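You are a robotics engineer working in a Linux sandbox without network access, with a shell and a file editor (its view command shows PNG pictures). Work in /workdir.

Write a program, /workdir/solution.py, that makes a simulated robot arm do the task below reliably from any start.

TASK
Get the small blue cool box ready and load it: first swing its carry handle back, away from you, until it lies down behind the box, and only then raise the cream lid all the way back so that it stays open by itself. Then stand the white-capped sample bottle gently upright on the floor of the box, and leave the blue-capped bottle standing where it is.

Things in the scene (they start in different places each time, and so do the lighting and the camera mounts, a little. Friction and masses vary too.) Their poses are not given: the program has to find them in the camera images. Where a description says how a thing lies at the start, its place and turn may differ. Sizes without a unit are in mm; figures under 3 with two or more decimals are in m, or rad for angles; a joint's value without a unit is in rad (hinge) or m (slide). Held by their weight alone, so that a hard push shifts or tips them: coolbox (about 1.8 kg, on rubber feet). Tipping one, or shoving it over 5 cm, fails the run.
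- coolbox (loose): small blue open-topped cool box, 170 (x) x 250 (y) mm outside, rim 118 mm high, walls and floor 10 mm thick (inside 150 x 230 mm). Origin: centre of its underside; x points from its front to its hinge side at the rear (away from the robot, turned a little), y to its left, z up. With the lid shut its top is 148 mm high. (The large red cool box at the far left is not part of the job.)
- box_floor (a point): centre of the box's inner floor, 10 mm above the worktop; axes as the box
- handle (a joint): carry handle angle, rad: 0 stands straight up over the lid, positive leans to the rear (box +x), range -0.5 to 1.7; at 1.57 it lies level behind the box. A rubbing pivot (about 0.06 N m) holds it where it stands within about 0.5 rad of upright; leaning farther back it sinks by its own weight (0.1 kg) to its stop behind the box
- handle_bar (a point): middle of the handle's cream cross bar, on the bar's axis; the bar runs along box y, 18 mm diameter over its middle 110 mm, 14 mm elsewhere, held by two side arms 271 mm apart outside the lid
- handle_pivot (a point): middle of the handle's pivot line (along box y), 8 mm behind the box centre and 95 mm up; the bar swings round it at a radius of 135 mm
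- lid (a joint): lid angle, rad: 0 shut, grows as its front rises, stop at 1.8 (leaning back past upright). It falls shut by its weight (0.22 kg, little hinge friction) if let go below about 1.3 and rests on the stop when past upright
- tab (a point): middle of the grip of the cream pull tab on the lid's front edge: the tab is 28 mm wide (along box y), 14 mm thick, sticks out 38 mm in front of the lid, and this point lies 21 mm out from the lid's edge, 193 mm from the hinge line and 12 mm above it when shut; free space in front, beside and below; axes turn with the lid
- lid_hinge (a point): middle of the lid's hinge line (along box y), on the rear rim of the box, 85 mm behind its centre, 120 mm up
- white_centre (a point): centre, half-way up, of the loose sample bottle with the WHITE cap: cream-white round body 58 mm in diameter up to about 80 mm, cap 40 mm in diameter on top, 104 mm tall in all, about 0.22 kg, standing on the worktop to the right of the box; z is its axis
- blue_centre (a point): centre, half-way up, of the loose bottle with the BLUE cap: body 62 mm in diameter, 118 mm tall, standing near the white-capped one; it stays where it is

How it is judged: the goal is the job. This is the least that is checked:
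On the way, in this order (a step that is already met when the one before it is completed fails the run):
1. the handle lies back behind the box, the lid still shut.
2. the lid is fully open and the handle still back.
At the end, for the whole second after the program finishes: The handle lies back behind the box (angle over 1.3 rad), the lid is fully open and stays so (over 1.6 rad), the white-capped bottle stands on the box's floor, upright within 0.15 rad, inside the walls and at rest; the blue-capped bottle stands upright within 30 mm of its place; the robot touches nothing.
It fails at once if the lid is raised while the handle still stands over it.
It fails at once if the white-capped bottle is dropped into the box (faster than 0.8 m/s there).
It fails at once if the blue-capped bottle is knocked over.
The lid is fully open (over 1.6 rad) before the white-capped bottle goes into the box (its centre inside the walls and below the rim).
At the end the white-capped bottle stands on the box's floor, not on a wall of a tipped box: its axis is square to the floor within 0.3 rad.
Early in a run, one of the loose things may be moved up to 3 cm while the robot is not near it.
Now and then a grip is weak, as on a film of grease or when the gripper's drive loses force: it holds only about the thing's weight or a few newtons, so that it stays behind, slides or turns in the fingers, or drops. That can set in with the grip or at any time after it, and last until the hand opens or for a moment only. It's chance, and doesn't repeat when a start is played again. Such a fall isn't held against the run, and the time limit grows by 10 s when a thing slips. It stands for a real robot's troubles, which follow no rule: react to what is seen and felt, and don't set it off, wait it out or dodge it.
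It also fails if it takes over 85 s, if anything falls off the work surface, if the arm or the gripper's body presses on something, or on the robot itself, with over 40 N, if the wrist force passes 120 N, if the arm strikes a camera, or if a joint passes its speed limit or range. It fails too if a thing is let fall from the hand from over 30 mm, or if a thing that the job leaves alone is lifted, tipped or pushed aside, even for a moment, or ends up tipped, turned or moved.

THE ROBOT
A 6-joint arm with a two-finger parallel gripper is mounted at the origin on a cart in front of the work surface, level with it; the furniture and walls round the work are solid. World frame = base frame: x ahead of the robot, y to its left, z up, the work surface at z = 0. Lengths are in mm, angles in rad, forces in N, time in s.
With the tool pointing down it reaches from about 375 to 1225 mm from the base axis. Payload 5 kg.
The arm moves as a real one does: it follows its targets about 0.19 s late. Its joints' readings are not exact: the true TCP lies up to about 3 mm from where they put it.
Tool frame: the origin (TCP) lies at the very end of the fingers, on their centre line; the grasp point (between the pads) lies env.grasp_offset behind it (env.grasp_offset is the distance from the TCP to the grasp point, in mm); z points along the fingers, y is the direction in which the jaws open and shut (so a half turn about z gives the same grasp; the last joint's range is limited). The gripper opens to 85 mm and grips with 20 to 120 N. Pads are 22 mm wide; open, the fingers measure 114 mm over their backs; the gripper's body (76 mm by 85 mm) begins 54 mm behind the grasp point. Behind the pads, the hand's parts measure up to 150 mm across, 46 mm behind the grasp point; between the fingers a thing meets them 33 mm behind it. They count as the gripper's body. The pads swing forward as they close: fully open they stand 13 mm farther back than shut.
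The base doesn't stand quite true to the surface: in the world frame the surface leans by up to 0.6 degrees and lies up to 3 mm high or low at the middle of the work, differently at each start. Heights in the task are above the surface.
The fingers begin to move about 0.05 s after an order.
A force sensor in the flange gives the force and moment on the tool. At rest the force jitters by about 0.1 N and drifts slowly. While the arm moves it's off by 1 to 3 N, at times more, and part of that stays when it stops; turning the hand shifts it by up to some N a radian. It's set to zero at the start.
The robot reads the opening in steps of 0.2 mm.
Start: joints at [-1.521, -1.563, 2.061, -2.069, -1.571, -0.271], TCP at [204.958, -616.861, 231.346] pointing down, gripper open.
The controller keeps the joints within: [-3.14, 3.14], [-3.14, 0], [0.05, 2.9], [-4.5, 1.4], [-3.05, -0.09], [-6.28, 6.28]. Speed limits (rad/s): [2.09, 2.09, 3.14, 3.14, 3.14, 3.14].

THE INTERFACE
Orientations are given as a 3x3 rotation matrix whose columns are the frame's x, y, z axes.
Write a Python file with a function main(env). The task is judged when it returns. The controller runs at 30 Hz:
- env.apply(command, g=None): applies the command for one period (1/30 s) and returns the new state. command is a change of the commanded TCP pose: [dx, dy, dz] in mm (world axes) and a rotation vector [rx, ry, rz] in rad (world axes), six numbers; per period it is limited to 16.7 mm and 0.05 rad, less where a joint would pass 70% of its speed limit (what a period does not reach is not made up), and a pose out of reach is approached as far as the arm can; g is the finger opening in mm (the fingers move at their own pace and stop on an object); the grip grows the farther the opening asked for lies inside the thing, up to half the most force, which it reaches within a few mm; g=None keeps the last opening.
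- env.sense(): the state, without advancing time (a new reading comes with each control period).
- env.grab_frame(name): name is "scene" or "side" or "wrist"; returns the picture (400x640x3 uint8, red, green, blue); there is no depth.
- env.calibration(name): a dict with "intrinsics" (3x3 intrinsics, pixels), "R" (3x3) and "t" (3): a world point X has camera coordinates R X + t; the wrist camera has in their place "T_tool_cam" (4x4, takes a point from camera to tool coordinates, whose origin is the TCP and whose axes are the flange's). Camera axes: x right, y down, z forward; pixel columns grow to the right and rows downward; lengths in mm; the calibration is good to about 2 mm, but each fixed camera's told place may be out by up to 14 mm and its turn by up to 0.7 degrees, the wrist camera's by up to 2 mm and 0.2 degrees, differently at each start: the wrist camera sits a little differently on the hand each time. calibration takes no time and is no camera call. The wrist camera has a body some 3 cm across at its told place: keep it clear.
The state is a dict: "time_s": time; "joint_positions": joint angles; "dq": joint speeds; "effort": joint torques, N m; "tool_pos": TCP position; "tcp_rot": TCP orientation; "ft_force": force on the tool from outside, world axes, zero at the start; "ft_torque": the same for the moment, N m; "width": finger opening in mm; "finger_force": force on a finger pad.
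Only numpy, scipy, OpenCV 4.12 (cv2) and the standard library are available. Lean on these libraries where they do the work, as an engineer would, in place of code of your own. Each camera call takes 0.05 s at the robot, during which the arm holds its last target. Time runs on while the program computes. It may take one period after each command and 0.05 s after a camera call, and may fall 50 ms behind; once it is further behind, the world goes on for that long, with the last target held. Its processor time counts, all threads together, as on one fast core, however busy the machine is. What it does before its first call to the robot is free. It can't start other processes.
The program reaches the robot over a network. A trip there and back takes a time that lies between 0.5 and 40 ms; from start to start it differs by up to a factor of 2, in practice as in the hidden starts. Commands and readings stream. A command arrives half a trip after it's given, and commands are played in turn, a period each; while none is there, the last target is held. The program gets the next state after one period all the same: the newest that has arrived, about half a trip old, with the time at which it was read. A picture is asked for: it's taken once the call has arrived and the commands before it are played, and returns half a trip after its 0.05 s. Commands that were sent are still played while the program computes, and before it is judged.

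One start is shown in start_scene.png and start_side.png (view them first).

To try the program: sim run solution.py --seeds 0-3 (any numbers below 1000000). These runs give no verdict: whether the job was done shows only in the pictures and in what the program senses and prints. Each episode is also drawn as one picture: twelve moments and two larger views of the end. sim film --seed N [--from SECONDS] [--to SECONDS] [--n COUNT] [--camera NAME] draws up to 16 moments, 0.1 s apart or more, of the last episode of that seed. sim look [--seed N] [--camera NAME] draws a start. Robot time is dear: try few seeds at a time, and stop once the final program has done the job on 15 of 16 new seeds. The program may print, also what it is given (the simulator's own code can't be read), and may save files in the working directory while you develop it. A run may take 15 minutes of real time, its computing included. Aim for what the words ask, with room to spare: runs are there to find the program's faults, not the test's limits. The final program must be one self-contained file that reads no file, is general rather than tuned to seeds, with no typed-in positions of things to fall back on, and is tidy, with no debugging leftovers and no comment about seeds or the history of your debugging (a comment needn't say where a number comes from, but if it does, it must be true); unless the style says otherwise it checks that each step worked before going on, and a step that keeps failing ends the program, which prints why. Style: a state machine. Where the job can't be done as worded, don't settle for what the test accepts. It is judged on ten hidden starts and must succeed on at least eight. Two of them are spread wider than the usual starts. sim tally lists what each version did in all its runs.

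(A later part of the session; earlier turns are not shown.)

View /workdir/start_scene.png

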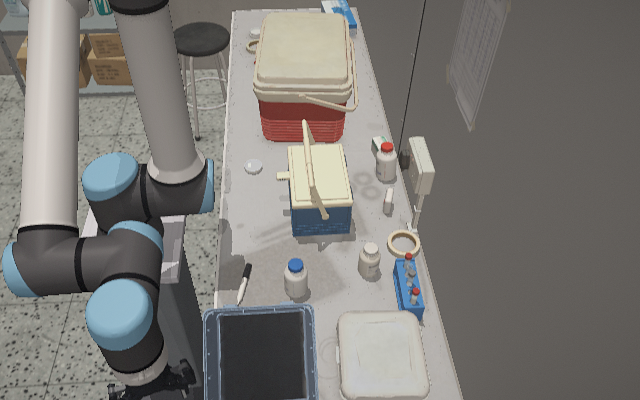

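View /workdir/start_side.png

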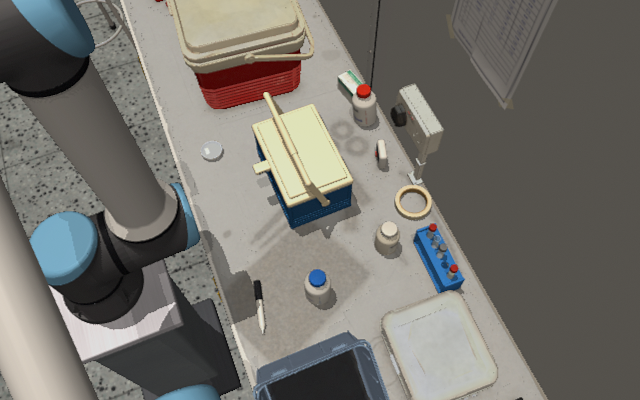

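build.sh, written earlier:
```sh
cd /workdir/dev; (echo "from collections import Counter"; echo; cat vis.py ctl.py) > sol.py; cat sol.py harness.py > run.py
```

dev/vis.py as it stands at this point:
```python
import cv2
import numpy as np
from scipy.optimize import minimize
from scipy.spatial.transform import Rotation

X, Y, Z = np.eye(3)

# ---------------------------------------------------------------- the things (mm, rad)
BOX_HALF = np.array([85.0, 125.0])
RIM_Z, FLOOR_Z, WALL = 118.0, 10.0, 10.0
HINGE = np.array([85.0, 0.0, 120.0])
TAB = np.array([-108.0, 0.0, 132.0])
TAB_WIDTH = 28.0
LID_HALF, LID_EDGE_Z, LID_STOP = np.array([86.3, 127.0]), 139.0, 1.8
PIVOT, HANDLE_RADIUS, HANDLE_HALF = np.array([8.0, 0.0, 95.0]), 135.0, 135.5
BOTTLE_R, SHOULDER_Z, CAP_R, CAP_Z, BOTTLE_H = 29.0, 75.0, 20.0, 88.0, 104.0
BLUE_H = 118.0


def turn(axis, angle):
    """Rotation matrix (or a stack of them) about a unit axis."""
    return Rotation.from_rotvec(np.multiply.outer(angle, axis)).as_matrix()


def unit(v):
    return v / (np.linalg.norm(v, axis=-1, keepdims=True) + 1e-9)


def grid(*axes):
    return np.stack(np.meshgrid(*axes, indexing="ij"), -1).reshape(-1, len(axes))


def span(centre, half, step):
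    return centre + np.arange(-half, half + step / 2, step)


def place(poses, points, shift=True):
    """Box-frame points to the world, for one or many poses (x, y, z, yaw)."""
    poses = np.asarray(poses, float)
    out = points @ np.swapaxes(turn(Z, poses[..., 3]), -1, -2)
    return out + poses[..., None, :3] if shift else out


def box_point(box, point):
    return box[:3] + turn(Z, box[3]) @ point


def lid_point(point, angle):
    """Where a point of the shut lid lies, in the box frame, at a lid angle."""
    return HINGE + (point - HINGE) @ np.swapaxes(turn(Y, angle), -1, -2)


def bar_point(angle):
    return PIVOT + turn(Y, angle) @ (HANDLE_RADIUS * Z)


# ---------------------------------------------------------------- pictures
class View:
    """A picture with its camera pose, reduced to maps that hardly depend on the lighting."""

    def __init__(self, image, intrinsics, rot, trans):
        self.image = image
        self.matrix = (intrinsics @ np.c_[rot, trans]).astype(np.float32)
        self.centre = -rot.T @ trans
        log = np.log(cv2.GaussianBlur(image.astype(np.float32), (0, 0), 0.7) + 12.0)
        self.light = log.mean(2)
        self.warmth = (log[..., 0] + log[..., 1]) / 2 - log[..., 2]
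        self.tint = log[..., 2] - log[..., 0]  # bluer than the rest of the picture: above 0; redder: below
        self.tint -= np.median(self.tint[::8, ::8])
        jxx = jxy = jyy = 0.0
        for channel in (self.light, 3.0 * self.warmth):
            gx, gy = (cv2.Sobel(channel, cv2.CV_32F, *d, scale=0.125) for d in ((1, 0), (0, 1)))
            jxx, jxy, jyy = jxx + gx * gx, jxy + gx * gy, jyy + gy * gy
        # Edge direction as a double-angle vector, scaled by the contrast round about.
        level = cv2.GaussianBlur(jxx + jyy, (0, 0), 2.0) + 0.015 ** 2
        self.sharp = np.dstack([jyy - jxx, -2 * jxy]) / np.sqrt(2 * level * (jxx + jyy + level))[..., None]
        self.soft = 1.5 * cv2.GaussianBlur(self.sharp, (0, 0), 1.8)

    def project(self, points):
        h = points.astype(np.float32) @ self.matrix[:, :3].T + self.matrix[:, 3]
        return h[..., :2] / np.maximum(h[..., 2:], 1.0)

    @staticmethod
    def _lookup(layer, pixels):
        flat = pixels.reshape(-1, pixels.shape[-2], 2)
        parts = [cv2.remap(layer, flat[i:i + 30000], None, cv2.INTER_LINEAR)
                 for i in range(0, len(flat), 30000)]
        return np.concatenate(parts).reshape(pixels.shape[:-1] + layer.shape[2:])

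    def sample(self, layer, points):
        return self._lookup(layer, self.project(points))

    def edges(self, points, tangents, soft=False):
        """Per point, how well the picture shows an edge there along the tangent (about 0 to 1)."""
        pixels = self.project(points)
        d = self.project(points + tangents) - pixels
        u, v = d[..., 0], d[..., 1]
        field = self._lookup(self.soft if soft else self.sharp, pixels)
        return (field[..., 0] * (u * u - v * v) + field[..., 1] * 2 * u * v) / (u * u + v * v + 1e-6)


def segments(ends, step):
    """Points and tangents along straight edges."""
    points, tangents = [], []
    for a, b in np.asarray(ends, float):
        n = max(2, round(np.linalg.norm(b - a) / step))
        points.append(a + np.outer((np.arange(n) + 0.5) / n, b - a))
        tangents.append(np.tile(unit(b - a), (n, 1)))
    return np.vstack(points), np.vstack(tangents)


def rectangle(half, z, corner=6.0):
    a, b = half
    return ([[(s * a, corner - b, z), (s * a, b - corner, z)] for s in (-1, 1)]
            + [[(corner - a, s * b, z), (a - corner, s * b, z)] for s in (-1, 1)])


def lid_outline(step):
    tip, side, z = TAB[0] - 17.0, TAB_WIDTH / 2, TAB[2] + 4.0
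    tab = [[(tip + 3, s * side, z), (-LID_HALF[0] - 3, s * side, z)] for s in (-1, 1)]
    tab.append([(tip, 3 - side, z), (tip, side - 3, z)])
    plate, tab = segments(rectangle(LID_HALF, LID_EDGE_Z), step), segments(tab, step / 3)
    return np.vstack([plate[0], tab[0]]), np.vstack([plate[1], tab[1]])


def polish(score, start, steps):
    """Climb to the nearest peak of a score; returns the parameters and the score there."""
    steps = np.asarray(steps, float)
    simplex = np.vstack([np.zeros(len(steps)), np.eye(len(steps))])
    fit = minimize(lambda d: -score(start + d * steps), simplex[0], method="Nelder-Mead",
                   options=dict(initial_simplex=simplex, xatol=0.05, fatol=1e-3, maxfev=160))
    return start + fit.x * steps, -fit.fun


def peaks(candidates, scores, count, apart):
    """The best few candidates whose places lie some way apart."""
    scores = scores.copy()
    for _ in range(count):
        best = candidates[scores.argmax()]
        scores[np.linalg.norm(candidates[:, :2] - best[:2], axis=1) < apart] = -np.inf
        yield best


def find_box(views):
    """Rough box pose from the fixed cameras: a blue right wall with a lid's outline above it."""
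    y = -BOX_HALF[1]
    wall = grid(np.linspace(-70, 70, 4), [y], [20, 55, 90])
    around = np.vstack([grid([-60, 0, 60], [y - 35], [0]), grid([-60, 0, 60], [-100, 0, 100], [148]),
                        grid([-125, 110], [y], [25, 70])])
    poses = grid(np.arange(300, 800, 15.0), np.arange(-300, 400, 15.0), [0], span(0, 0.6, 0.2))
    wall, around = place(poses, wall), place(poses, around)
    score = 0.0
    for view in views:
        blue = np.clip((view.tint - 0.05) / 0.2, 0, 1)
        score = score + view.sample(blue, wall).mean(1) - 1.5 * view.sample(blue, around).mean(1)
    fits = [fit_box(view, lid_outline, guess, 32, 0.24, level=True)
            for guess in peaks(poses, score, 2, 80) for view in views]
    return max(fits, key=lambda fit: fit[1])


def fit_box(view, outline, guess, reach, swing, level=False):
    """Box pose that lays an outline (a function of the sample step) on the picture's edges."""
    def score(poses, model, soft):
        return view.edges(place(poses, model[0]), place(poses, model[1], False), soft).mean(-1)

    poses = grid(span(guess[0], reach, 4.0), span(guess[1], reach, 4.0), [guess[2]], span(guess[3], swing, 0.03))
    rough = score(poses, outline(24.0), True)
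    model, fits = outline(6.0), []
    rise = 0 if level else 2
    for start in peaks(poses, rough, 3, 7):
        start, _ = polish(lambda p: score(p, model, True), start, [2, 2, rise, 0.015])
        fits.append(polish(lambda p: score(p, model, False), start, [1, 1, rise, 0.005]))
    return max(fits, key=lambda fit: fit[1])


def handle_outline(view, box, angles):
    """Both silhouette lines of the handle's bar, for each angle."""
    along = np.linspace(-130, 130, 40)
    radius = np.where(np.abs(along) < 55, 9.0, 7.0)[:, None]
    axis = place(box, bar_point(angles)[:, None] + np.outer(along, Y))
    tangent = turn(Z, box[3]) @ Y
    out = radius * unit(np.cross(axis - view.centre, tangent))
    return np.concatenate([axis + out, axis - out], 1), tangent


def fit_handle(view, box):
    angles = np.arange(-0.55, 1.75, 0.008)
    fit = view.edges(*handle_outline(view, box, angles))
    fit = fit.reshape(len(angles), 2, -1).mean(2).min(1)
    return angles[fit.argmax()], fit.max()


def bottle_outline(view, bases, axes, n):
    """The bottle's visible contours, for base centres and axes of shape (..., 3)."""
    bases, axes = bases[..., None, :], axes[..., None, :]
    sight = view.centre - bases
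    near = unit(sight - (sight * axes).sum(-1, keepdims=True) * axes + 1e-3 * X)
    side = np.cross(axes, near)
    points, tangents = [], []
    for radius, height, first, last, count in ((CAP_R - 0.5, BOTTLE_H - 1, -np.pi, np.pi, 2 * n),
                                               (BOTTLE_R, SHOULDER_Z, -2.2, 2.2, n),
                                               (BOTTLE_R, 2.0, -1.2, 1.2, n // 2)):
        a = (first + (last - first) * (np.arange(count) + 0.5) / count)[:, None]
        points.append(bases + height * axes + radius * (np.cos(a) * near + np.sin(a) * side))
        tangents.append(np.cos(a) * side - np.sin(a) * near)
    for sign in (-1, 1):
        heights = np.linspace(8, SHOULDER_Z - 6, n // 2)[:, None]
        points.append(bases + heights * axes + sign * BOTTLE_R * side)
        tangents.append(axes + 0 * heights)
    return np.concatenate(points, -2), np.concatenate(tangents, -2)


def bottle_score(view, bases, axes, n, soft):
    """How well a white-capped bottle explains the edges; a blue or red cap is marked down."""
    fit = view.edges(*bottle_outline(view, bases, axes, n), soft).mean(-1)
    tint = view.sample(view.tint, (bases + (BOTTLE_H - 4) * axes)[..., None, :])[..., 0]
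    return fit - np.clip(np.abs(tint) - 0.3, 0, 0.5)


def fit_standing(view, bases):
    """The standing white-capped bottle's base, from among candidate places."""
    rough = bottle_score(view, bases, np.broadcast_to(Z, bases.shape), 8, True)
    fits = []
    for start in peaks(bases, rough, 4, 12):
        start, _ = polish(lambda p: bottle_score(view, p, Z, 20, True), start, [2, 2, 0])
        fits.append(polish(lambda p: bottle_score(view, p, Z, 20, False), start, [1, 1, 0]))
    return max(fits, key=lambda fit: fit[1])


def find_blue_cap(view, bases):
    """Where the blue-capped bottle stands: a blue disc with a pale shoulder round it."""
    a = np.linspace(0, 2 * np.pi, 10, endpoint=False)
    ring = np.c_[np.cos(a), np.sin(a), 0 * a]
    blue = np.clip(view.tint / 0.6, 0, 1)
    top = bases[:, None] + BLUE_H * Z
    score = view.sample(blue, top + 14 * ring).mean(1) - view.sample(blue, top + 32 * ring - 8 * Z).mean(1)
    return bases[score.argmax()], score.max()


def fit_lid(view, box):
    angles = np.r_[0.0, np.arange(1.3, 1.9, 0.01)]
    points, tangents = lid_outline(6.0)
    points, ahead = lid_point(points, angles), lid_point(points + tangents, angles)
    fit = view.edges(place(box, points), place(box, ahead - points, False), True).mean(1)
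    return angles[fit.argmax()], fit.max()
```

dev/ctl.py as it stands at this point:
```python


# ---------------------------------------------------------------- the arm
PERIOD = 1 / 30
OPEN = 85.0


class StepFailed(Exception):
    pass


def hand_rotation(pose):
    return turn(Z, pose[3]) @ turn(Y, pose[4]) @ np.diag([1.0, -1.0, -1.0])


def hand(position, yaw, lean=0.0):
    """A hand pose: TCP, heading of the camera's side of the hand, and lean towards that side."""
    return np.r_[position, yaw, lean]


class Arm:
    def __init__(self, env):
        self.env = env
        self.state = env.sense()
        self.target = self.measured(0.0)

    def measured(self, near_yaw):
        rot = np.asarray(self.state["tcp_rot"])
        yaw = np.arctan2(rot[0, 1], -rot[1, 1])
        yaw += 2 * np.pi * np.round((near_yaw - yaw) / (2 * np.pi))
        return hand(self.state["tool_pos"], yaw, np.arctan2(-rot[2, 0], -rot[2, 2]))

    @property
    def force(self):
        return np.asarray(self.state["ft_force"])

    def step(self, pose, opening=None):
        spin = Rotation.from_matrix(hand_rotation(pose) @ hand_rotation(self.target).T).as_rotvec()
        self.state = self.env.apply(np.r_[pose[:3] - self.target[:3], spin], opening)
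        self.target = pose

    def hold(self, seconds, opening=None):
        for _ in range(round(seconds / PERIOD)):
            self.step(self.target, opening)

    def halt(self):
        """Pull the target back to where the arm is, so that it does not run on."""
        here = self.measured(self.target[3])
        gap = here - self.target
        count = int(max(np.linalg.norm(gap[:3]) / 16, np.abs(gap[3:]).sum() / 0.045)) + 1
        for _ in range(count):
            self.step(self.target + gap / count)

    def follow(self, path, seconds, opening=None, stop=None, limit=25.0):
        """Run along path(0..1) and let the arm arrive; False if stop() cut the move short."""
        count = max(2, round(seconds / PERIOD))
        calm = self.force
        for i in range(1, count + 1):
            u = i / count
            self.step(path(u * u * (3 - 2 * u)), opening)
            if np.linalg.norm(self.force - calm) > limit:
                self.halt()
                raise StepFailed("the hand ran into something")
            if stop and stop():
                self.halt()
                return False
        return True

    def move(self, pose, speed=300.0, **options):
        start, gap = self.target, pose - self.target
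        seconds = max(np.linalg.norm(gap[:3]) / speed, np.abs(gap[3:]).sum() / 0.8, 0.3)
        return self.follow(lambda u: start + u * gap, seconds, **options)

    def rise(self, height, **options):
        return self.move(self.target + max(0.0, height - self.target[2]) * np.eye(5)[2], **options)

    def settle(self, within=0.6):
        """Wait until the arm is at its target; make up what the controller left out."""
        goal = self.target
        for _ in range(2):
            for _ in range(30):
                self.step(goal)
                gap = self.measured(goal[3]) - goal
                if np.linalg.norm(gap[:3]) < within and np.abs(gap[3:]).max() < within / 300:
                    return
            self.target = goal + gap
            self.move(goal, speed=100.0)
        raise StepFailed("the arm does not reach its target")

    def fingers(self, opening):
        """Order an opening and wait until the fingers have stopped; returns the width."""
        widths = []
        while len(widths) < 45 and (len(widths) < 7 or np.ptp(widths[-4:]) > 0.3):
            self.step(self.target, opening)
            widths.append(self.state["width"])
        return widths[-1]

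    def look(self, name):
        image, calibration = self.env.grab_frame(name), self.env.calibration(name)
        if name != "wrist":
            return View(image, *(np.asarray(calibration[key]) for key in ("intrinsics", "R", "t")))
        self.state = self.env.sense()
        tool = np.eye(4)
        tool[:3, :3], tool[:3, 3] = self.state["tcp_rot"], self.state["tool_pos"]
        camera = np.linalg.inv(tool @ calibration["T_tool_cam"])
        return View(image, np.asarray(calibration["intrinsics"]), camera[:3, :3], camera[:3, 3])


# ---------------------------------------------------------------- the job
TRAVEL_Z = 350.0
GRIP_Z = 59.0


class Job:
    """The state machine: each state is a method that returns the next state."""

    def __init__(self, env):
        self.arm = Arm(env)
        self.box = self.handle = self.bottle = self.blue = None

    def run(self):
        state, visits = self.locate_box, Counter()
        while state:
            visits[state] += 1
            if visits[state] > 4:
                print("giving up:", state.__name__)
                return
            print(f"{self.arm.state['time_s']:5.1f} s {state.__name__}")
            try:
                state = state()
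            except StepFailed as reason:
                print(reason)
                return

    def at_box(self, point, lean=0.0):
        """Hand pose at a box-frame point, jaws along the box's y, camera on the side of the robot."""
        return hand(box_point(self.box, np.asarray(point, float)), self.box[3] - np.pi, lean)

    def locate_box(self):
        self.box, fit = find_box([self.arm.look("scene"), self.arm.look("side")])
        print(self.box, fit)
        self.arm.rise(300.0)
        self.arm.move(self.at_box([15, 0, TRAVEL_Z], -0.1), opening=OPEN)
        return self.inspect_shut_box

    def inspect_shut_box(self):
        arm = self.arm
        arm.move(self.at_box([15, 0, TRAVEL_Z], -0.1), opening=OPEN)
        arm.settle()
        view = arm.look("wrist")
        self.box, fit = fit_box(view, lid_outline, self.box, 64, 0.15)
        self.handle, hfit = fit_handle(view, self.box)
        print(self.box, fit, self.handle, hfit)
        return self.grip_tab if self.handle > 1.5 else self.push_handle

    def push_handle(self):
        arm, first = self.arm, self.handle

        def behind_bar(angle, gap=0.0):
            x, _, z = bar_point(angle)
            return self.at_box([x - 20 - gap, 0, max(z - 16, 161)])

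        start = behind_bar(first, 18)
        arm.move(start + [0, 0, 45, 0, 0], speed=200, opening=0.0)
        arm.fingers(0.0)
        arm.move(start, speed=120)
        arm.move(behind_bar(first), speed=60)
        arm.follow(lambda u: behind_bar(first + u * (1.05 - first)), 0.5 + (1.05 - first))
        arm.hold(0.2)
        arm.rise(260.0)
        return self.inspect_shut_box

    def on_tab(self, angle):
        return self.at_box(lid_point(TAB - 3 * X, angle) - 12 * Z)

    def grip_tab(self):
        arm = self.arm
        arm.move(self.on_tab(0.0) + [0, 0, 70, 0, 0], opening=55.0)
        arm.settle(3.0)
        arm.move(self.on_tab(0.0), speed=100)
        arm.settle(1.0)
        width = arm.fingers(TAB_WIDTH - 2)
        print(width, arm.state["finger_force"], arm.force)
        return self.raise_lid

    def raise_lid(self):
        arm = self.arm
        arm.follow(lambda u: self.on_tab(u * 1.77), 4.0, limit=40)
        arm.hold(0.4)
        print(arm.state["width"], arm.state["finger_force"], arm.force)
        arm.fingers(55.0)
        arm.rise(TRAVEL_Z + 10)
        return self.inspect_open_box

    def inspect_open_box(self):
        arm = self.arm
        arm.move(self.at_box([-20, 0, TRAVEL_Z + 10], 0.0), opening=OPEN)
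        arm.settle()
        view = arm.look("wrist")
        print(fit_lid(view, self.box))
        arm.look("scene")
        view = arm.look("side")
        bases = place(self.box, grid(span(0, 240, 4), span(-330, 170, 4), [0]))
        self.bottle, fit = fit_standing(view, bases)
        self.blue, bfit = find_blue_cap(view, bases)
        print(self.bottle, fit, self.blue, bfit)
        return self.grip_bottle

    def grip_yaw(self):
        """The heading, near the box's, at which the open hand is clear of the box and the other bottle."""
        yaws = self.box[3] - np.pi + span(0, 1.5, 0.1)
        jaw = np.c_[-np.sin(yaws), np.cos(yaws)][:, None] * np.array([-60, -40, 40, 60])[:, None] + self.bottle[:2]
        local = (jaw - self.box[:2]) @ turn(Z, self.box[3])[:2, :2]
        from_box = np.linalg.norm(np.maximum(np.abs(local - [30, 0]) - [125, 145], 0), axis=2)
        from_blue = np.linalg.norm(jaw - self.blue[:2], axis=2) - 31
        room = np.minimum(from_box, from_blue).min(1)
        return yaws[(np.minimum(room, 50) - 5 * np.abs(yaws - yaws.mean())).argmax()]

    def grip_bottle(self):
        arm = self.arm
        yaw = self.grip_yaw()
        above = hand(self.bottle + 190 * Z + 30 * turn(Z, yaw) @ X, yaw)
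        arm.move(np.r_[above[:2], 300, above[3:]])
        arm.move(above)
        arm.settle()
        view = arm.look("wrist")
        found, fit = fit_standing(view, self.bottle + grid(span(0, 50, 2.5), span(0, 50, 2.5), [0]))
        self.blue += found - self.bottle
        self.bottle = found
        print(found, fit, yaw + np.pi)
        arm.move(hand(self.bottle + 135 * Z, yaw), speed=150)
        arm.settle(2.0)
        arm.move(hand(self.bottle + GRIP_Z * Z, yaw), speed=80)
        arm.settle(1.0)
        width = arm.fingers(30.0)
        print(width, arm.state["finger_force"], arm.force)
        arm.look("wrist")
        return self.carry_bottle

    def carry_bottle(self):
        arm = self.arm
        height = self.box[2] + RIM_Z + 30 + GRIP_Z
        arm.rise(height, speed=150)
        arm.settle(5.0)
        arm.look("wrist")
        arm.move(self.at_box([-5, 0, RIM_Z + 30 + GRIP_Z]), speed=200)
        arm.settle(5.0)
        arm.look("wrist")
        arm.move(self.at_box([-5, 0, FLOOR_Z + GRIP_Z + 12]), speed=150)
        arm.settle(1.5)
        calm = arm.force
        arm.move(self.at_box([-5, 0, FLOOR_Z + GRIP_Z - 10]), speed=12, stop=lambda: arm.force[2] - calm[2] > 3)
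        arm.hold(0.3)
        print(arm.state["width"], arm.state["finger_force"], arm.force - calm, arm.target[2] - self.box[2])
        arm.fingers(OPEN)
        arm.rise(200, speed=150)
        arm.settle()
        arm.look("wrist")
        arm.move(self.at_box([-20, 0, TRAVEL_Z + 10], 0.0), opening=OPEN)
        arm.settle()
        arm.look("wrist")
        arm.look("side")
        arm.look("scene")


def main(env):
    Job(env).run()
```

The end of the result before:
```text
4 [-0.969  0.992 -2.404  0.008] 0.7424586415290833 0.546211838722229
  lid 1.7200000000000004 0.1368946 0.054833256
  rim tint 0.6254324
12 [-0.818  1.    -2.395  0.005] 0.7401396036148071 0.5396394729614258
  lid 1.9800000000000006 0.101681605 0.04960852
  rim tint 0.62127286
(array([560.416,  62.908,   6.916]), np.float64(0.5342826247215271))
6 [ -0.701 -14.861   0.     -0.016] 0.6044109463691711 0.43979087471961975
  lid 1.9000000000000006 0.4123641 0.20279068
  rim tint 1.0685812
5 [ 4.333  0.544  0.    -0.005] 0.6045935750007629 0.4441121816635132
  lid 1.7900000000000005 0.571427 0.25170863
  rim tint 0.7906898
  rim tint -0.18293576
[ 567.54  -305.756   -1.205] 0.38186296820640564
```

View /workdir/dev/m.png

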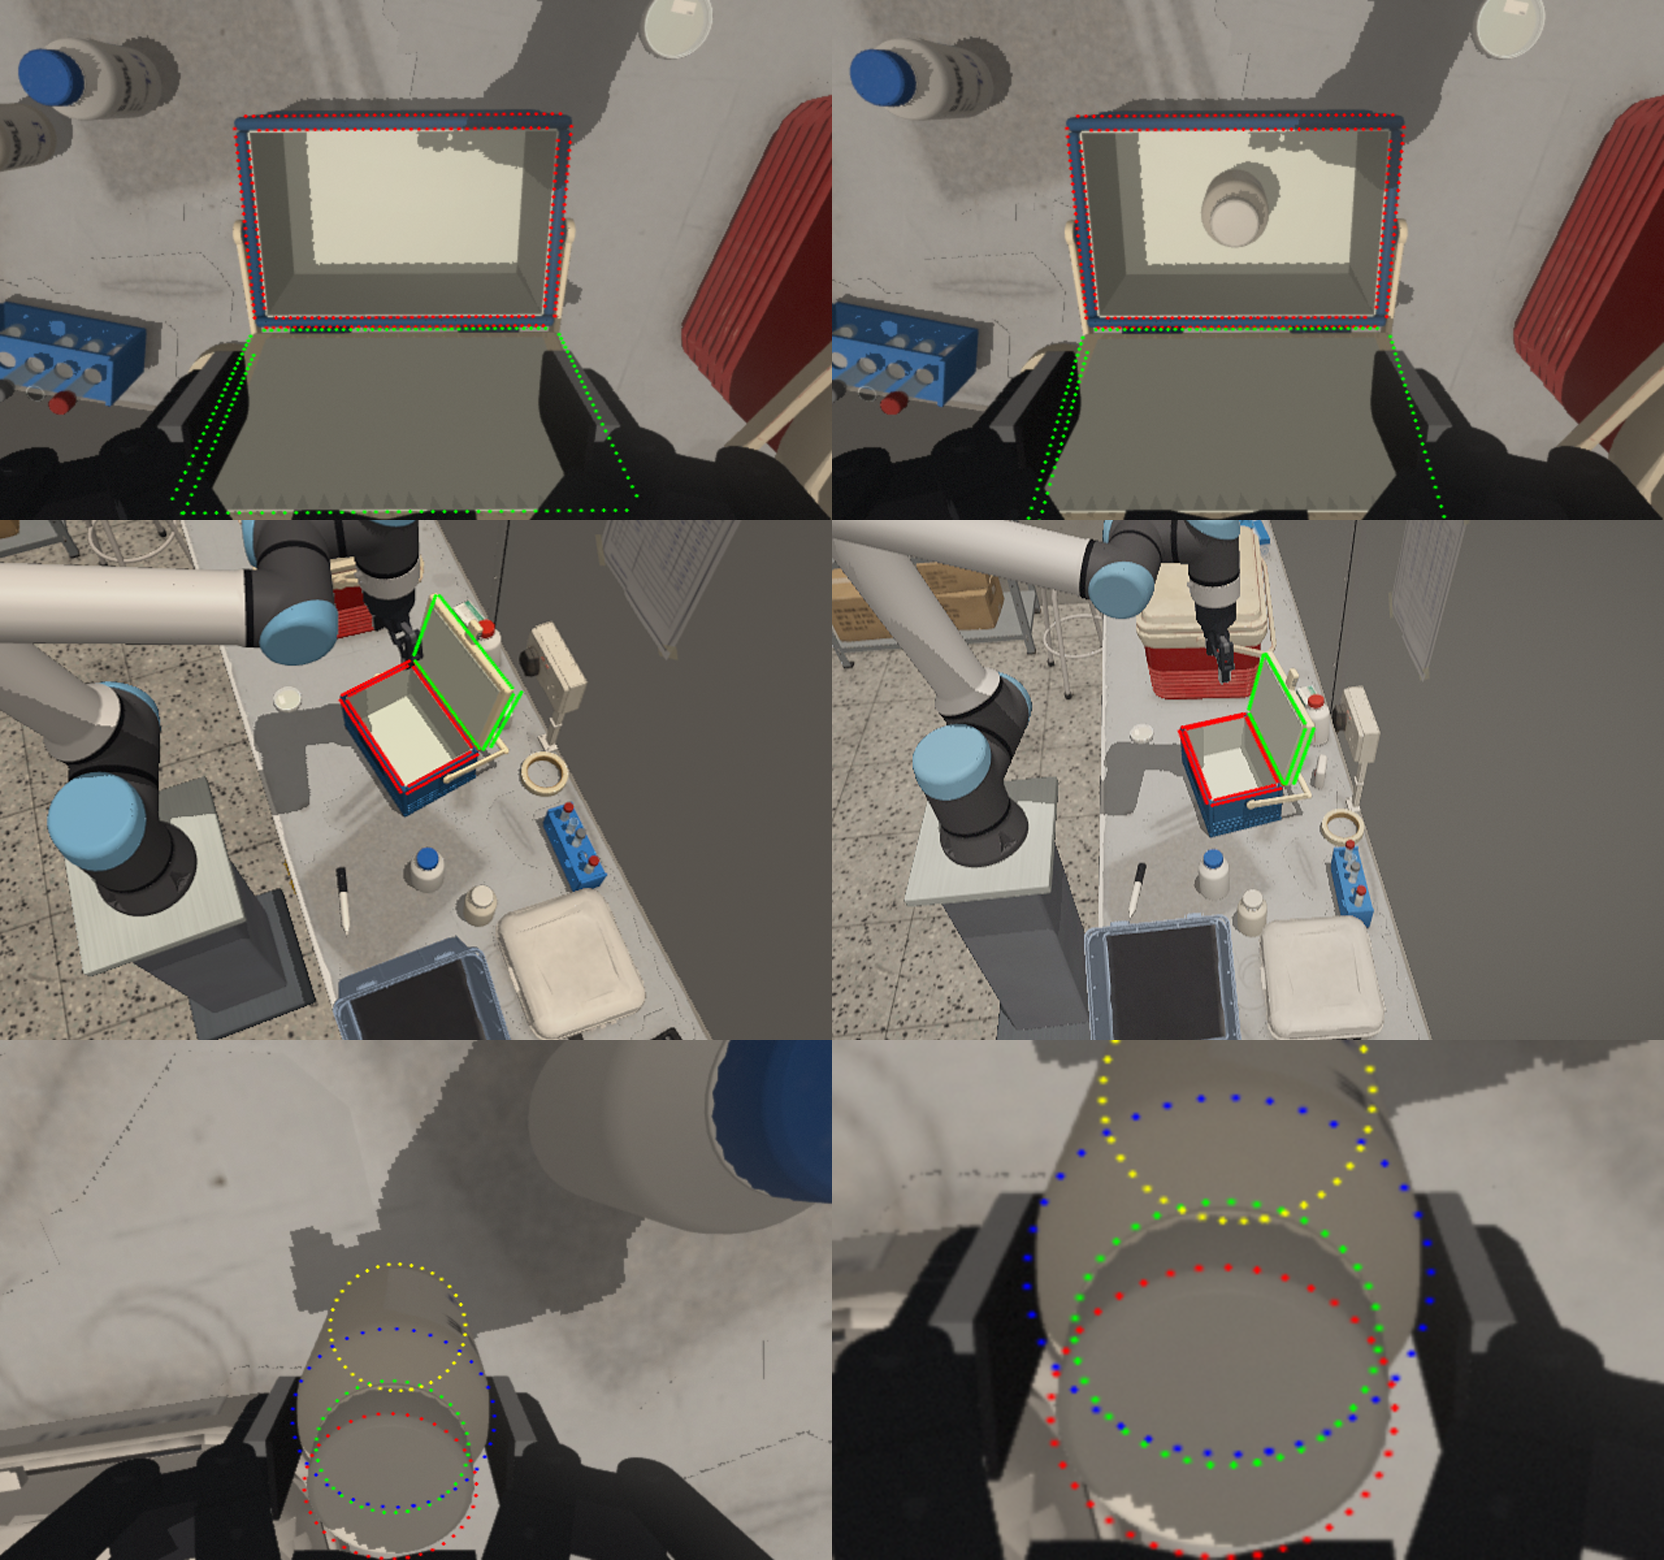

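```bash
cd /workdir/dev; python3 - <<'E'
s=open('vis.py').read()
a=s.index("def fit_lid")
s=s[:a].rstrip()+"\n"
s=s.replace("def polish(",'''def rim_outline(step):
    return segments(rectangle(BOX_HALF - WALL + 1, RIM_Z) + rectangle(BOX_HALF + [2, 3], RIM_Z - 4), step)


def polish(''')
s=s.replace("def handle_outline(",'''def rim_shows(view, box):
    """True if the blue rim is seen where the cream lid would cover it."""
    rim = segments(rectangle(BOX_HALF - 4, RIM_Z), 10.0)[0]
    return np.median(view.sample(view.tint, place(box, rim))) > 0.08


def fit_lid(view, box):
    """Angle of the raised lid, from a camera that sees it from the side."""
    angles = np.arange(1.0, 2.0, 0.01)
    points, tangents = segments(rectangle(LID_HALF, 122.0) + rectangle(LID_HALF, 141.0)[2:3], 6.0)
    points, ahead = lid_point(points, angles), lid_point(points + tangents, angles)
    fit = view.edges(place(box, points), place(box, ahead - points, False)).mean(1)
    return angles[fit.argmax()], fit.max()


def handle_outline(''')
s=s.replace("BOTTLE_R, SHOULDER_Z, CAP_R, CAP_Z, BOTTLE_H = 29.0, 75.0, 20.0, 88.0, 104.0","BOTTLE_R, SHOULDER_Z, CAP_R, BOTTLE_H = 29.0, 75.0, 20.0, 104.0")
s+='''

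def triangulate_bottle(views, base):
    """Refine a standing bottle's place, its height included, in several pictures at once."""
    for soft in (True, False):
        base, fit = polish(lambda p: np.mean([bottle_score(v, p, Z, 24, soft) for v in views]), base, [1, 1, 2])
    return base, fit
'''
open('vis.py','w').write(s)
c=open('ctl.py').read()
a=c.index("# ---------------------------------------------------------------- the job")
c=c[:a]
c=c.replace('''def follow(self, path, seconds, opening=None, stop=None, limit=25.0):''','''def follow(self, path, seconds, opening=None, stop=None, limit=20.0, eased=True):''')
c=c.replace("path(u * u * (3 - 2 * u))","path(u * u * (3 - 2 * u) if eased else u)")
c=c.replace('''    def settle(''','''    def lower_to_contact(self, height, speed=8.0):
        """Creep down until something bears the hand's load, at most to a height; True on contact."""
        calm = self.force[2]
        return not self.move(np.r_[self.target[:2], height, self.target[3:]], speed, eased=False,
                             stop=lambda: self.force[2] - calm > 3.0)

    def settle(''')
c=c.replace('''    def step(''','''    @property
    def holding(self):
        return self.empty_periods < 4

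    def step(''')
c=c.replace('''        self.target = pose

''','''        self.target = pose
        self.empty_periods = 0 if self.state["finger_force"] > 0.3 else self.empty_periods + 1

''')
c=c.replace('''        self.target = self.measured(0.0)
''','''        self.target = self.measured(0.0)
        self.empty_periods = 99
''')
c+='''# ---------------------------------------------------------------- the job
TRAVEL_Z = 350.0
CAP_GRIP_Z = 88.0
HANDLE_BACK = 1.45
MAX_VISITS = 4


class Job:
    """The state machine: each state is a method that returns the next state, or None when done."""

    def __init__(self, env):
        self.arm = Arm(env)
        self.box = self.handle = self.bottle = self.blue = None

    def run(self):
        state, visits, trouble = self.locate_box, Counter(), None
        while state:
            visits[state] += 1
            if visits[state] > MAX_VISITS * (3 if state == self.survey else 1):
                print(f"Giving up: {state.__name__} keeps failing ({trouble}).")
                return
            print(f"{self.arm.state['time_s']:5.1f} s  {state.__name__}")
            try:
                state = state()
            except StepFailed as reason:
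                print(f"         failed: {reason}")
                trouble = reason
                state = self.locate_box if self.box is None else self.survey

    def at_box(self, point, lean=0.0):
        """Hand pose at a box-frame point: jaws along the box's y, camera on the robot's side."""
        return hand(box_point(self.box, np.asarray(point, float)), self.box[3] - np.pi, lean)

    def in_box_frame(self, points):
        return (points[..., :2] - self.box[:2]) @ turn(Z, self.box[3])[:2, :2]

    def from_lid(self, points):
        """Distance, seen from above, to the ground that the open lid covers."""
        return np.linalg.norm(np.maximum(np.abs(self.in_box_frame(points) - [117, 0]) - [33, 128], 0), axis=-1)

    # ---- looking
    def locate_box(self):
        box, fit = find_box([self.arm.look("scene"), self.arm.look("side")])
        if fit < 0.35:
            self.arm.hold(0.5)
            raise StepFailed("the fixed cameras do not show the box")
        self.box = box
        return self.survey

    def survey(self):
        """Look down on the box, see how far the job has got, and choose what to do next."""
        arm = self.arm
        arm.rise(TRAVEL_Z - (0 if self.from_lid(arm.target) < 150 else 50))
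        arm.move(self.at_box([15, 0, TRAVEL_Z], -0.1), opening=OPEN)
        arm.settle()
        view = arm.look("wrist")
        box, fit = fit_box(view, lid_outline, self.box, 64, 0.15)
        lid_open = rim_shows(view, box)
        if lid_open:
            box, fit = fit_box(view, rim_outline, self.box, 48, 0.15)
        print('box', box, fit, lid_open)
        if fit < 0.4:
            raise StepFailed("the wrist camera does not show the box")
        self.box = box
        if lid_open:
            return self.check_lid
        self.handle, fit = fit_handle(view, box)
        print('handle', self.handle, fit)
        if fit < 0.15:
            raise StepFailed("the wrist camera does not show the handle")
        return self.grip_tab if self.handle > HANDLE_BACK else self.push_handle

    def fixed_view(self, name):
        """A fixed camera's picture and the open box's pose in it, which shows that camera's error."""
        view = self.arm.look(name)
        return view, fit_box(view, rim_outline, self.box, 40, 0.03, level=True)[0]

    def check_lid(self):
        angle, fit = fit_lid(*self.fixed_view("scene"))
        print('lid', angle, fit)
        if angle < 1.65:
            raise StepFailed("the lid is not at its stop")
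        return self.find_bottle

    def find_bottle(self):
        floor = place(self.box, grid(span(0, 48, 3), span(0, 87, 3), [FLOOR_Z]))
        base, fit = fit_standing(self.arm.look("wrist"), floor)
        print('in box', base, fit)
        if fit > 0.35:
            print("Done: handle back, lid open, the white-capped bottle stands in the box.")
            return None
        view, seen = self.fixed_view("side")
        error = seen[:3] - self.box[:3]
        bench = place(seen, grid(span(0, 260, 4), span(-340, 190, 4), [0]))
        base, fit = fit_standing(view, bench)
        blue, bfit = find_blue_cap(view, bench)
        self.blue = blue - error
        print('bench', base - error, fit, self.blue, bfit)
        if fit < 0.45:
            raise StepFailed("no standing white-capped bottle is to be seen")
        self.bottle = base - error
        return self.grip_bottle

    # ---- the handle
    def push_handle(self):
        """Push the bar over with the shut fingers until it sinks; press it down if it has stuck."""
        arm, first = self.arm, self.handle
        last = 1.05 if first < 0.95 else 1.62

        def touching(angle, gap=0.0):
            x, _, z = bar_point(angle)
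            if first < 0.95:
                return self.at_box([x - 20 - gap, 0, max(z - 16, 161)])
            return self.at_box([x, 0, z + 9 + gap])

        arm.move(touching(first, 18) + [0, 0, 50, 0, 0], speed=200, opening=0.0)
        arm.fingers(0.0)
        arm.move(touching(first, 18), speed=80, limit=10)
        arm.move(touching(first), speed=60, limit=10)
        arm.follow(lambda u: touching(first + u * (last - first)), 0.6 + last - first, limit=10)
        arm.hold(0.3)
        return self.survey

    # ---- the lid
    def on_tab(self, angle):
        return self.at_box(lid_point(TAB - 3 * X, angle) - 12 * Z)

    def grip_tab(self):
        arm = self.arm
        arm.move(self.on_tab(0.0) + [0, 0, 80, 0, 0], opening=55.0)
        arm.settle(1.0)
        box, fit = fit_box(arm.look("wrist"), lid_outline, self.box, 36, 0.06, level=True)
        print('tab', box - self.box, fit)
        if fit > 0.3 and np.linalg.norm(box[:2] - self.box[:2]) > 6:
            raise StepFailed("the box has moved")
        arm.move(self.on_tab(0.0), speed=80, limit=10)
        arm.settle(1.0)
        # A light grip, so that the tab can turn between the pads while the hand stays upright.
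        width = arm.fingers(TAB_WIDTH - 1)
        print(width, arm.state["finger_force"], arm.force)
        if not arm.holding:
            arm.fingers(55.0)
            raise StepFailed("the fingers missed the tab")
        return self.raise_lid

    def raise_lid(self):
        arm, angle = self.arm, 0.0

        def along_arc(u):
            nonlocal angle
            angle = u * (LID_STOP - 0.03)
            return self.on_tab(angle)

        try:
            held = arm.follow(along_arc, 4.0, stop=lambda: not arm.holding, limit=30)
        except StepFailed:
            if angle < 1.55:
                arm.follow(lambda u: self.on_tab(angle * (1 - u)), 0.5 + 2 * angle, limit=60)
            arm.fingers(55.0)
            raise
        arm.hold(0.4)
        print(arm.state["width"], arm.state["finger_force"], arm.force)
        arm.fingers(55.0)
        if not held:
            raise StepFailed("the tab slipped from the fingers")
        return self.survey

    # ---- the bottle
    def grip_yaw(self):
        """The heading, near the box's, at which the hand is clear of the lid and the other bottle."""
        turns = span(0, 1.5, 0.1)
        frames = turn(Z, self.box[3] - np.pi + turns)
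        hand_parts = self.bottle + np.array([[0, 75, 0], [0, -75, 0], [92, 0, 0]]) @ np.swapaxes(frames, 1, 2)
        fingers = self.bottle + np.array([[0, 45, 0], [0, -45, 0]]) @ np.swapaxes(frames, 1, 2)
        room = np.minimum(self.from_lid(hand_parts).min(1) - 15,
                          np.linalg.norm(fingers - self.blue, axis=2).min(1) - 31)
        return self.box[3] - np.pi + turns[(np.minimum(room, 30) - 5 * np.abs(turns)).argmax()]

    def grip_bottle(self):
        arm, yaw = self.arm, self.grip_yaw()
        arm.move(hand(self.bottle + 330 * Z - 30 * turn(Z, yaw) @ X, yaw))
        arm.settle(1.0)
        views = [arm.look("wrist")]
        arm.move(hand(self.bottle + 150 * Z, yaw), speed=200, opening=62.0)
        arm.settle()
        views.append(arm.look("wrist"))
        base, fit = fit_standing(views[1], self.bottle + grid(span(0, 40, 2), span(0, 40, 2), [0]))
        b2, f2 = triangulate_bottle(views, base)
        print('close', base, fit, b2, f2, yaw + np.pi)
        if fit < 0.25:
            raise StepFailed("the wrist camera does not show the bottle")
        if abs(b2[2] - base[2]) < 7:
            base = b2
        self.bottle = base
        arm.move(hand(base + 125 * Z, yaw), speed=80)
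        arm.settle(2.0)
        arm.move(hand(base + CAP_GRIP_Z * Z, yaw), speed=50, limit=10)
        arm.settle(1.0)
        calm = arm.force
        width = arm.fingers(25.0)
        print(width, arm.state["finger_force"], arm.force - calm)
        arm.look("wrist")
        if not arm.holding or abs(width - 2 * CAP_R) > 6:
            arm.fingers(62.0)
            raise StepFailed("the fingers missed the cap")
        return self.carry_bottle

    def carry_path(self, start, goal):
        """A curve that keeps clear of the open lid and does not pass over the other bottle."""
        def curve(u, via):
            return (1 - u) ** 2 * start + 2 * u * (1 - u) * via + u ** 2 * goal

        vias = (start + goal) / 2 + grid(span(0, 300, 25), span(0, 150, 25), [0], [0], [0])
        points = curve(np.linspace(0, 1, 30)[:, None], vias[:, None])
        length = np.linalg.norm(np.diff(points[..., :2], axis=1), axis=2).sum(1)
        near_lid = np.maximum(65 - self.from_lid(points), 0).sum(1)
        near_blue = np.maximum(85 - np.linalg.norm(points[..., :2] - self.blue[:2], axis=2), 0).mean(1)
        best = (length + 10 * near_lid + 30 * near_blue + 0.1 * np.abs(vias - vias.mean(0)).sum(1)).argmin()
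        return lambda u: curve(u, vias[best]), length[best]

    def carry_bottle(self):
        arm = self.arm
        goal = self.at_box([-5, 0, RIM_Z + 30 + CAP_GRIP_Z])
        start = np.r_[arm.target[:2], goal[2], arm.target[3:]]
        path, length = self.carry_path(start, goal)

        def lost():
            return not arm.holding

        held = (arm.move(start, speed=130, stop=lost)
                and arm.follow(path, max(length / 170, abs(goal[3] - start[3]) / 0.8), stop=lost)
                and arm.move(goal, stop=lost)
                and arm.move(self.at_box([-5, 0, FLOOR_Z + CAP_GRIP_Z + 20]), speed=130, stop=lost))
        if not held:
            arm.fingers(62.0)
            raise StepFailed("the bottle slipped from the fingers")
        return self.set_down

    def set_down(self):
        arm = self.arm
        arm.settle(2.0)
        calm = arm.force
        touched = arm.lower_to_contact(self.box[2] + FLOOR_Z + CAP_GRIP_Z - 12)
        arm.hold(0.2)
        print(touched, arm.state["width"], arm.state["finger_force"], arm.force - calm, arm.target[2] - self.box[2])
        arm.fingers(62.0)
        arm.rise(self.box[2] + 160, speed=100)
        return self.survey


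def main(env):
    Job(env).run()
'''
open('ctl.py','w').write(c)
E
sh build.sh; cd /workdir; sim run dev/run.py --seeds 3-8
```

```text
seed 3: ran (43.94 s, 1.8 s of it while the program computed)
  peaks (forces smoothed over 0.04 s; joint_speed as a share of its limit): {'wrist_N': 12.29, 'joint_speed': 0.65}
  printed:
    r98910
      0.0 s  locate_box
      0.0 s  survey
    box [528.47 112.48  -1.48   0.05] 0.7508589029312134 False
    handle -0.2939999999999998 0.5640811
      3.8 s  push_handle
      8.0 s  survey
    box [527.99 112.35  -1.99   0.05] 0.7624314427375793 False
    handle 1.666000000000002 0.73134184
      9.5 s  grip_tab
    tab [-5.82  0.12  0.   -0.  ] 0.3357366621494293
    27.52 23.289189040660858 [-4.27 -4.95  4.74]
     12.5 s  raise_lid
    27.52 26.96961611509323 [-1.14 -9.1   7.83]
     17.3 s  survey
    box [511.24 131.4    0.5    0.06] 0.30098822712898254 False
             failed: the wrist camera does not show the box
     18.7 s  survey
    box [511.01 131.7    1.54   0.05] 0.3078058660030365 False
             failed: the wrist camera does not show the box
     19.6 s  survey
    box [510.7  131.93   2.29   0.05] 0.3092673420906067 False
             failed: the wrist camera does not show the box
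     20.5 s  survey
    box [531.97 115.1   -7.88   0.05] 0.5598911046981812 True
     21.4 s  check_lid
    lid 1.7800000000000007 0.5406859
     21.4 s  find_bottle
    in box [492.87  39.13   2.12] 0.13655902445316315
    bench [ 475.98 -179.79   -7.88] 0.6511648893356323 [ 611.64 -243.78   -7.88] 0.9737829
     21.7 s  grip_bottle
    close [ 474.35 -185.92   -7.88] 0.3460451066493988 [ 477.46 -185.84   -6.96] 0.39616650342941284 0.05482438458527783
    37.41 58.380656422523316 [-1.79 -0.91  9.74]
     27.1 s  carry_bottle
     31.2 s  set_down
    True 37.195 59.96197910659248 [-1.61 -0.41  7.79] 101.22966059578246
     35.0 s  survey
    box [531.33 113.82 -32.61   0.06] 0.6118795275688171 False
    handle 0.3780000000000008 0.08332525
             failed: the wrist camera does not show the handle
     36.5 s  survey
    box [531.36 113.73 -32.54   0.06] 0.611697256565094 False
    handle 0.3700000000000008 0.11329596
             failed: the wrist camera does not show the handle
     37.7 s  survey
    box [531.38 113.68 -32.57   0.06] 0.6083069443702698 False
    handle 0.3700000000000008 0.10554242
             failed: the wrist camera does not show the handle
     38.9 s  survey
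    box [531.38 113.69 -32.53   0.06] 0.6066173315048218 False
    handle 0.3700000000000008 0.12030568
             failed: the wrist camera does not show the handle
     40.1 s  survey
    box [531.41 113.75 -32.55   0.06] 0.6064479947090149 False
    handle 0.3700000000000008 0.11701663
             failed: the wrist camera does not show the handle
     41.3 s  survey
    box [531.41 113.79 -32.63   0.06] 0.6052039861679077 False
    handle 0.3700000000000008 0.115916476
             failed: the wrist camera does not show the handle
    Giving up: survey keeps failing (the wrist camera does not show the handle).
seed 4: ran (35.79 s, 1.3 s of it while the program computed)
  peaks (forces smoothed over 0.04 s; joint_speed as a share of its limit): {'wrist_N': 13.16, 'joint_speed': 0.64}
  printed:
    r37498
      0.0 s  locate_box
      0.0 s  survey
    box [597.44  61.75   0.69  -0.15] 0.7462202310562134 False
    handle 0.08200000000000052 0.7100607
      3.9 s  push_handle
      7.6 s  survey
    box [597.    61.49   0.96  -0.15] 0.7891995906829834 False
    handle 1.690000000000002 0.6157828
      9.1 s  grip_tab
    tab [-0.49  0.88  0.    0.  ] 0.335209459066391
    27.52 24.689077734947205 [-1.12  2.46  4.53]
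     12.2 s  raise_lid
    27.52 28.360818922519684 [ 0.29 -4.13  8.37]
     17.0 s  survey
    box [600.59  61.84  -8.98  -0.14] 0.6314811706542969 True
     18.3 s  check_lid
    lid 1.8200000000000007 0.6076114
     18.3 s  find_bottle
    in box [568.07  25.9    1.02] 0.19878724217414856
    bench [ 554.87 -273.26   -8.98] 0.6879830956459045 [ 645.41 -214.74   -8.98] 0.9957984
     18.6 s  grip_bottle
    close [ 556.82 -273.75   -8.98] 0.362190842628479 [ 553.94 -272.76    0.66] 0.4789449870586395 -0.14434303971600126
    44.074999999999996 55.487256806809455 [-2.16  2.53 12.89]
     24.1 s  carry_bottle
     28.5 s  set_down
    True 43.86 55.38020651321858 [0.3  0.32 4.39] 98.47155995668783
     32.5 s  survey
    box [600.68  61.78  -8.57  -0.14] 0.648810625076294 True
     34.0 s  check_lid
    lid 1.8200000000000007 0.6060552
     34.0 s  find_bottle
    in box [592.16  65.25   1.43] 0.5162280797958374
    Done: handle back, lid open, the white-capped bottle stands in the box.
seed 5: ran (34.97 s, 1.24 s of it while the program computed)
  peaks (forces smoothed over 0.04 s; joint_speed as a share of its limit): {'wrist_N': 20.82, 'joint_speed': 0.64}
  printed:
    r23493
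      0.0 s  locate_box
      0.0 s  survey
    box [573.94  49.82  -1.27  -0.07] 0.7558514475822449 False
    handle -0.30999999999999983 0.76326823
      3.8 s  push_handle
      8.0 s  survey
    box [573.49  49.58  -1.16  -0.07] 0.7412646412849426 False
    handle 1.690000000000002 0.57045615
      9.5 s  grip_tab
    tab [ 1.67  0.03  0.   -0.  ] 0.2647964060306549
    27.52 24.329937994480133 [-2.26 -4.85  7.91]
     12.5 s  raise_lid
    27.52 28.44853162765503 [  1.9  -11.78  10.76]
     17.3 s  survey
    box [575.67  58.68 -51.85  -0.07] 0.6115604639053345 False
    handle 0.45000000000000084 0.19970536
     18.6 s  push_handle
             failed: the hand ran into something
     21.5 s  survey
             failed: the hand ran into something
     21.6 s  survey
             failed: the hand ran into something
     21.8 s  survey
    box [580.85  48.92 -47.78  -0.07] 0.5622990727424622 False
    handle 0.4020000000000008 0.14720759
             failed: the wrist camera does not show the handle
     23.5 s  survey
    box [581.49  58.13 -47.83  -0.07] 0.6158204078674316 False
    handle 0.4020000000000008 0.07548
             failed: the wrist camera does not show the handle
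     24.7 s  survey
    box [581.45  57.76 -47.95  -0.07] 0.5854857563972473 False
    handle 0.4020000000000008 0.12144051
             failed: the wrist camera does not show the handle
     26.0 s  survey
    box [581.45  57.63 -48.01  -0.07] 0.5876727104187012 False
    handle 0.4020000000000008 0.12388162
             failed: the wrist camera does not show the handle
     27.2 s  survey
    box [581.26  57.62 -48.23  -0.07] 0.5753492116928101 False
    handle 0.4100000000000008 0.13685486
             failed: the wrist camera does not show the handle
     28.5 s  survey
    box [581.26  57.63 -48.29  -0.07] 0.6034906506538391 False
    handle 0.4180000000000008 0.14361063
             failed: the wrist camera does not show the handle
     29.7 s  survey
    box [581.27  57.57 -48.33  -0.07] 0.604047954082489 False
    handle 0.4180000000000008 0.15480106
     30.9 s  push_handle
             failed: the hand ran into something
    Giving up: survey keeps failing (the hand ran into something).
seed 6: ran (35.94 s, 1.37 s of it while the program computed)
  peaks (forces smoothed over 0.04 s; joint_speed as a share of its limit): {'wrist_N': 9.94, 'joint_speed': 0.64}
  printed:
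    r3955
      0.0 s  locate_box
      0.0 s  survey
    box [552.89 120.74   3.34  -0.04] 0.6940531134605408 False
    handle 0.35400000000000076 0.7320056
      4.0 s  push_handle
      7.4 s  survey
    box [552.58 120.47   4.62  -0.04] 0.7952430844306946 False
    handle 1.698000000000002 0.73360264
      8.9 s  grip_tab
    tab [ 0.98  0.56  0.   -0.  ] 0.3154703378677368
    27.52 23.376008570194244 [-3.72 -8.09  7.14]
     11.9 s  raise_lid
    27.52 25.269891321659088 [ -0.05 -11.02   7.57]
     16.7 s  survey
    box [547.5  108.1   -6.33  -0.03] 0.415264755487442 False
    handle 0.22600000000000064 0.08739184
             failed: the wrist camera does not show the handle
     18.0 s  survey
    box [556.31 123.56  -3.49  -0.03] 0.6170152425765991 True
     19.1 s  check_lid
    lid 1.8100000000000007 0.5512359
     19.1 s  find_bottle
    in box [505.09 195.66   6.51] 0.1593233346939087
    bench [ 512.06 -187.78   -3.49] 0.6467479467391968 [ 438.49 -193.64   -3.49] 1.0
     19.5 s  grip_bottle
    close [ 515.23 -188.65   -3.49] 0.5247710347175598 [ 514.43 -188.6    -1.33] 0.5069941878318787 -0.0261646598889973
    36.98 56.408085096627474 [-1.22 -0.14  8.13]
     24.9 s  carry_bottle
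     29.1 s  set_down
    True 36.765 57.413728095707484 [-0.96 -0.56  6.09] 101.38865520214621
     32.8 s  survey
    box [556.28 122.4   -4.65  -0.03] 0.6192449331283569 True
     34.2 s  check_lid
    lid 1.8100000000000007 0.5494493
     34.2 s  find_bottle
    in box [549.54 125.96   5.35] 0.5222045183181763
    Done: handle back, lid open, the white-capped bottle stands in the box.
seed 7: ran (26.94 s, 1.47 s of it while the program computed)
  peaks (forces smoothed over 0.04 s; joint_speed as a share of its limit): {'wrist_N': 9.33, 'joint_speed': 0.66}
  printed:
    r3886
      0.0 s  locate_box
      0.0 s  survey
    box [581.54 120.11   3.05  -0.09] 0.6891906261444092 False
    handle -0.13399999999999967 0.52554023
      3.9 s  push_handle
      7.7 s  survey
    box [581.71 119.66   3.24  -0.09] 0.7784315347671509 False
    handle 1.682000000000002 0.6824216
      9.3 s  grip_tab
    tab [-1.85  0.15  0.   -0.  ] 0.3026747703552246
    27.52 23.58760893344879 [-5.98 -6.29  6.05]
     12.2 s  raise_lid
    27.52 26.72009915113449 [-2.3  -7.78  7.67]
     17.0 s  survey
    box [568.01 108.19  -3.31  -0.09] 0.3576880991458893 False
             failed: the wrist camera does not show the box
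     18.3 s  survey
    box [576.1  107.68  -4.35  -0.08] 0.37086039781570435 False
             failed: the wrist camera does not show the box
     19.1 s  survey
    box [576.15 107.69  -4.45  -0.08] 0.36595916748046875 False
             failed: the wrist camera does not show the box
     19.9 s  survey
    box [576.19 107.7   -4.32  -0.08] 0.37083858251571655 False
             failed: the wrist camera does not show the box
     20.7 s  survey
    box [576.23 107.71  -4.64  -0.08] 0.3630206882953644 False
             failed: the wrist camera does not show the box
     21.5 s  survey
    box [576.22 107.71  -4.61  -0.08] 0.3645644187927246 False
             failed: the wrist camera does not show the box
     22.3 s  survey
    box [576.28 107.77  -4.85  -0.08] 0.36867406964302063 False
             failed: the wrist camera does not show the box
     23.1 s  survey
    box [576.11 107.63  -4.2   -0.08] 0.36640164256095886 False
             failed: the wrist camera does not show the box
     23.9 s  survey
    box [576.14 107.67  -4.36  -0.08] 0.3658095598220825 False
             failed: the wrist camera does not show the box
     24.8 s  survey
    box [576.06 107.71  -4.37  -0.08] 0.3687494099140167 False
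             failed: the wrist camera does not show the box
    Giving up: survey keeps failing (the wrist camera does not show the box).
seed 8: ran (29.52 s, 1.3 s of it while the program computed)
  peaks (forces smoothed over 0.04 s; joint_speed as a share of its limit): {'wrist_N': 9.4, 'joint_speed': 0.64}
  printed:
    r58242
      0.0 s  locate_box
      0.0 s  survey
    box [520.42  96.86  -0.23   0.13] 0.7421407103538513 False
    handle 0.2660000000000007 0.5615749
      3.7 s  push_handle
      7.2 s  survey
    box [520.52  96.62   0.18   0.13] 0.7705039381980896 False
    handle 1.698000000000002 0.6908444
      8.7 s  grip_tab
    tab [-1.11  0.03  0.    0.  ] 0.3378983736038208
    27.52 23.762414753437042 [-4.36  3.11  5.12]
     11.6 s  raise_lid
    27.52 26.30390077829361 [ 0.04 -0.58  6.62]
     16.4 s  survey
    box [522.42  98.4  -31.72   0.13] 0.585547149181366 False
    handle 0.3700000000000008 0.090875454
             failed: the wrist camera does not show the handle
     17.7 s  survey
    box [522.51  98.17 -31.14   0.13] 0.6025481820106506 False
    handle 0.36200000000000077 0.09511651
             failed: the wrist camera does not show the handle
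     18.9 s  survey
    box [522.55  98.12 -31.17   0.14] 0.6085805296897888 False
    handle 0.36200000000000077 0.087761536
             failed: the wrist camera does not show the handle
     20.1 s  survey
    box [522.58  98.08 -31.19   0.14] 0.6039859056472778 False
    handle 0.36200000000000077 0.08214012
             failed: the wrist camera does not show the handle
     21.2 s  survey
    box [522.61  98.06 -31.26   0.14] 0.6019437909126282 False
    handle 0.36200000000000077 0.08177263
             failed: the wrist camera does not show the handle
     22.4 s  survey
    box [522.62  98.09 -31.32   0.14] 0.5947903990745544 False
    handle 0.36200000000000077 0.08023019
             failed: the wrist camera does not show the handle
     23.5 s  survey
    box [522.62  98.1  -31.22   0.14] 0.5946000218391418 False
    handle 0.36200000000000077 0.07628102
             failed: the wrist camera does not show the handle
     24.7 s  survey
    box [522.62  98.2  -31.22   0.14] 0.59152752161026 False
    handle 0.36200000000000077 0.07678964
             failed: the wrist camera does not show the handle
     25.8 s  survey
    box [522.63  98.21 -31.22   0.14] 0.6018490195274353 False
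    handle 0.36200000000000077 0.07913796
             failed: the wrist camera does not show the handle
     27.0 s  survey
    box [522.65  98.18 -31.27   0.14] 0.6000262498855591 False
    handle 0.36200000000000077 0.08139939
             failed: the wrist camera does not show the handle
    Giving up: survey keeps failing (the wrist camera does not show the handle).
seed 3 drawn, picture: /workdir/pics/film_15_3.png
seed 4 drawn, picture: /workdir/pics/film_15_4.png
seed 5 drawn, picture: /workdir/pics/film_15_5.png
seed 6 drawn, picture: /workdir/pics/film_15_6.png
seed 7 drawn, picture: /workdir/pics/film_15_7.png
seed 8 drawn, picture: /workdir/pics/film_15_8.png
6 run
```

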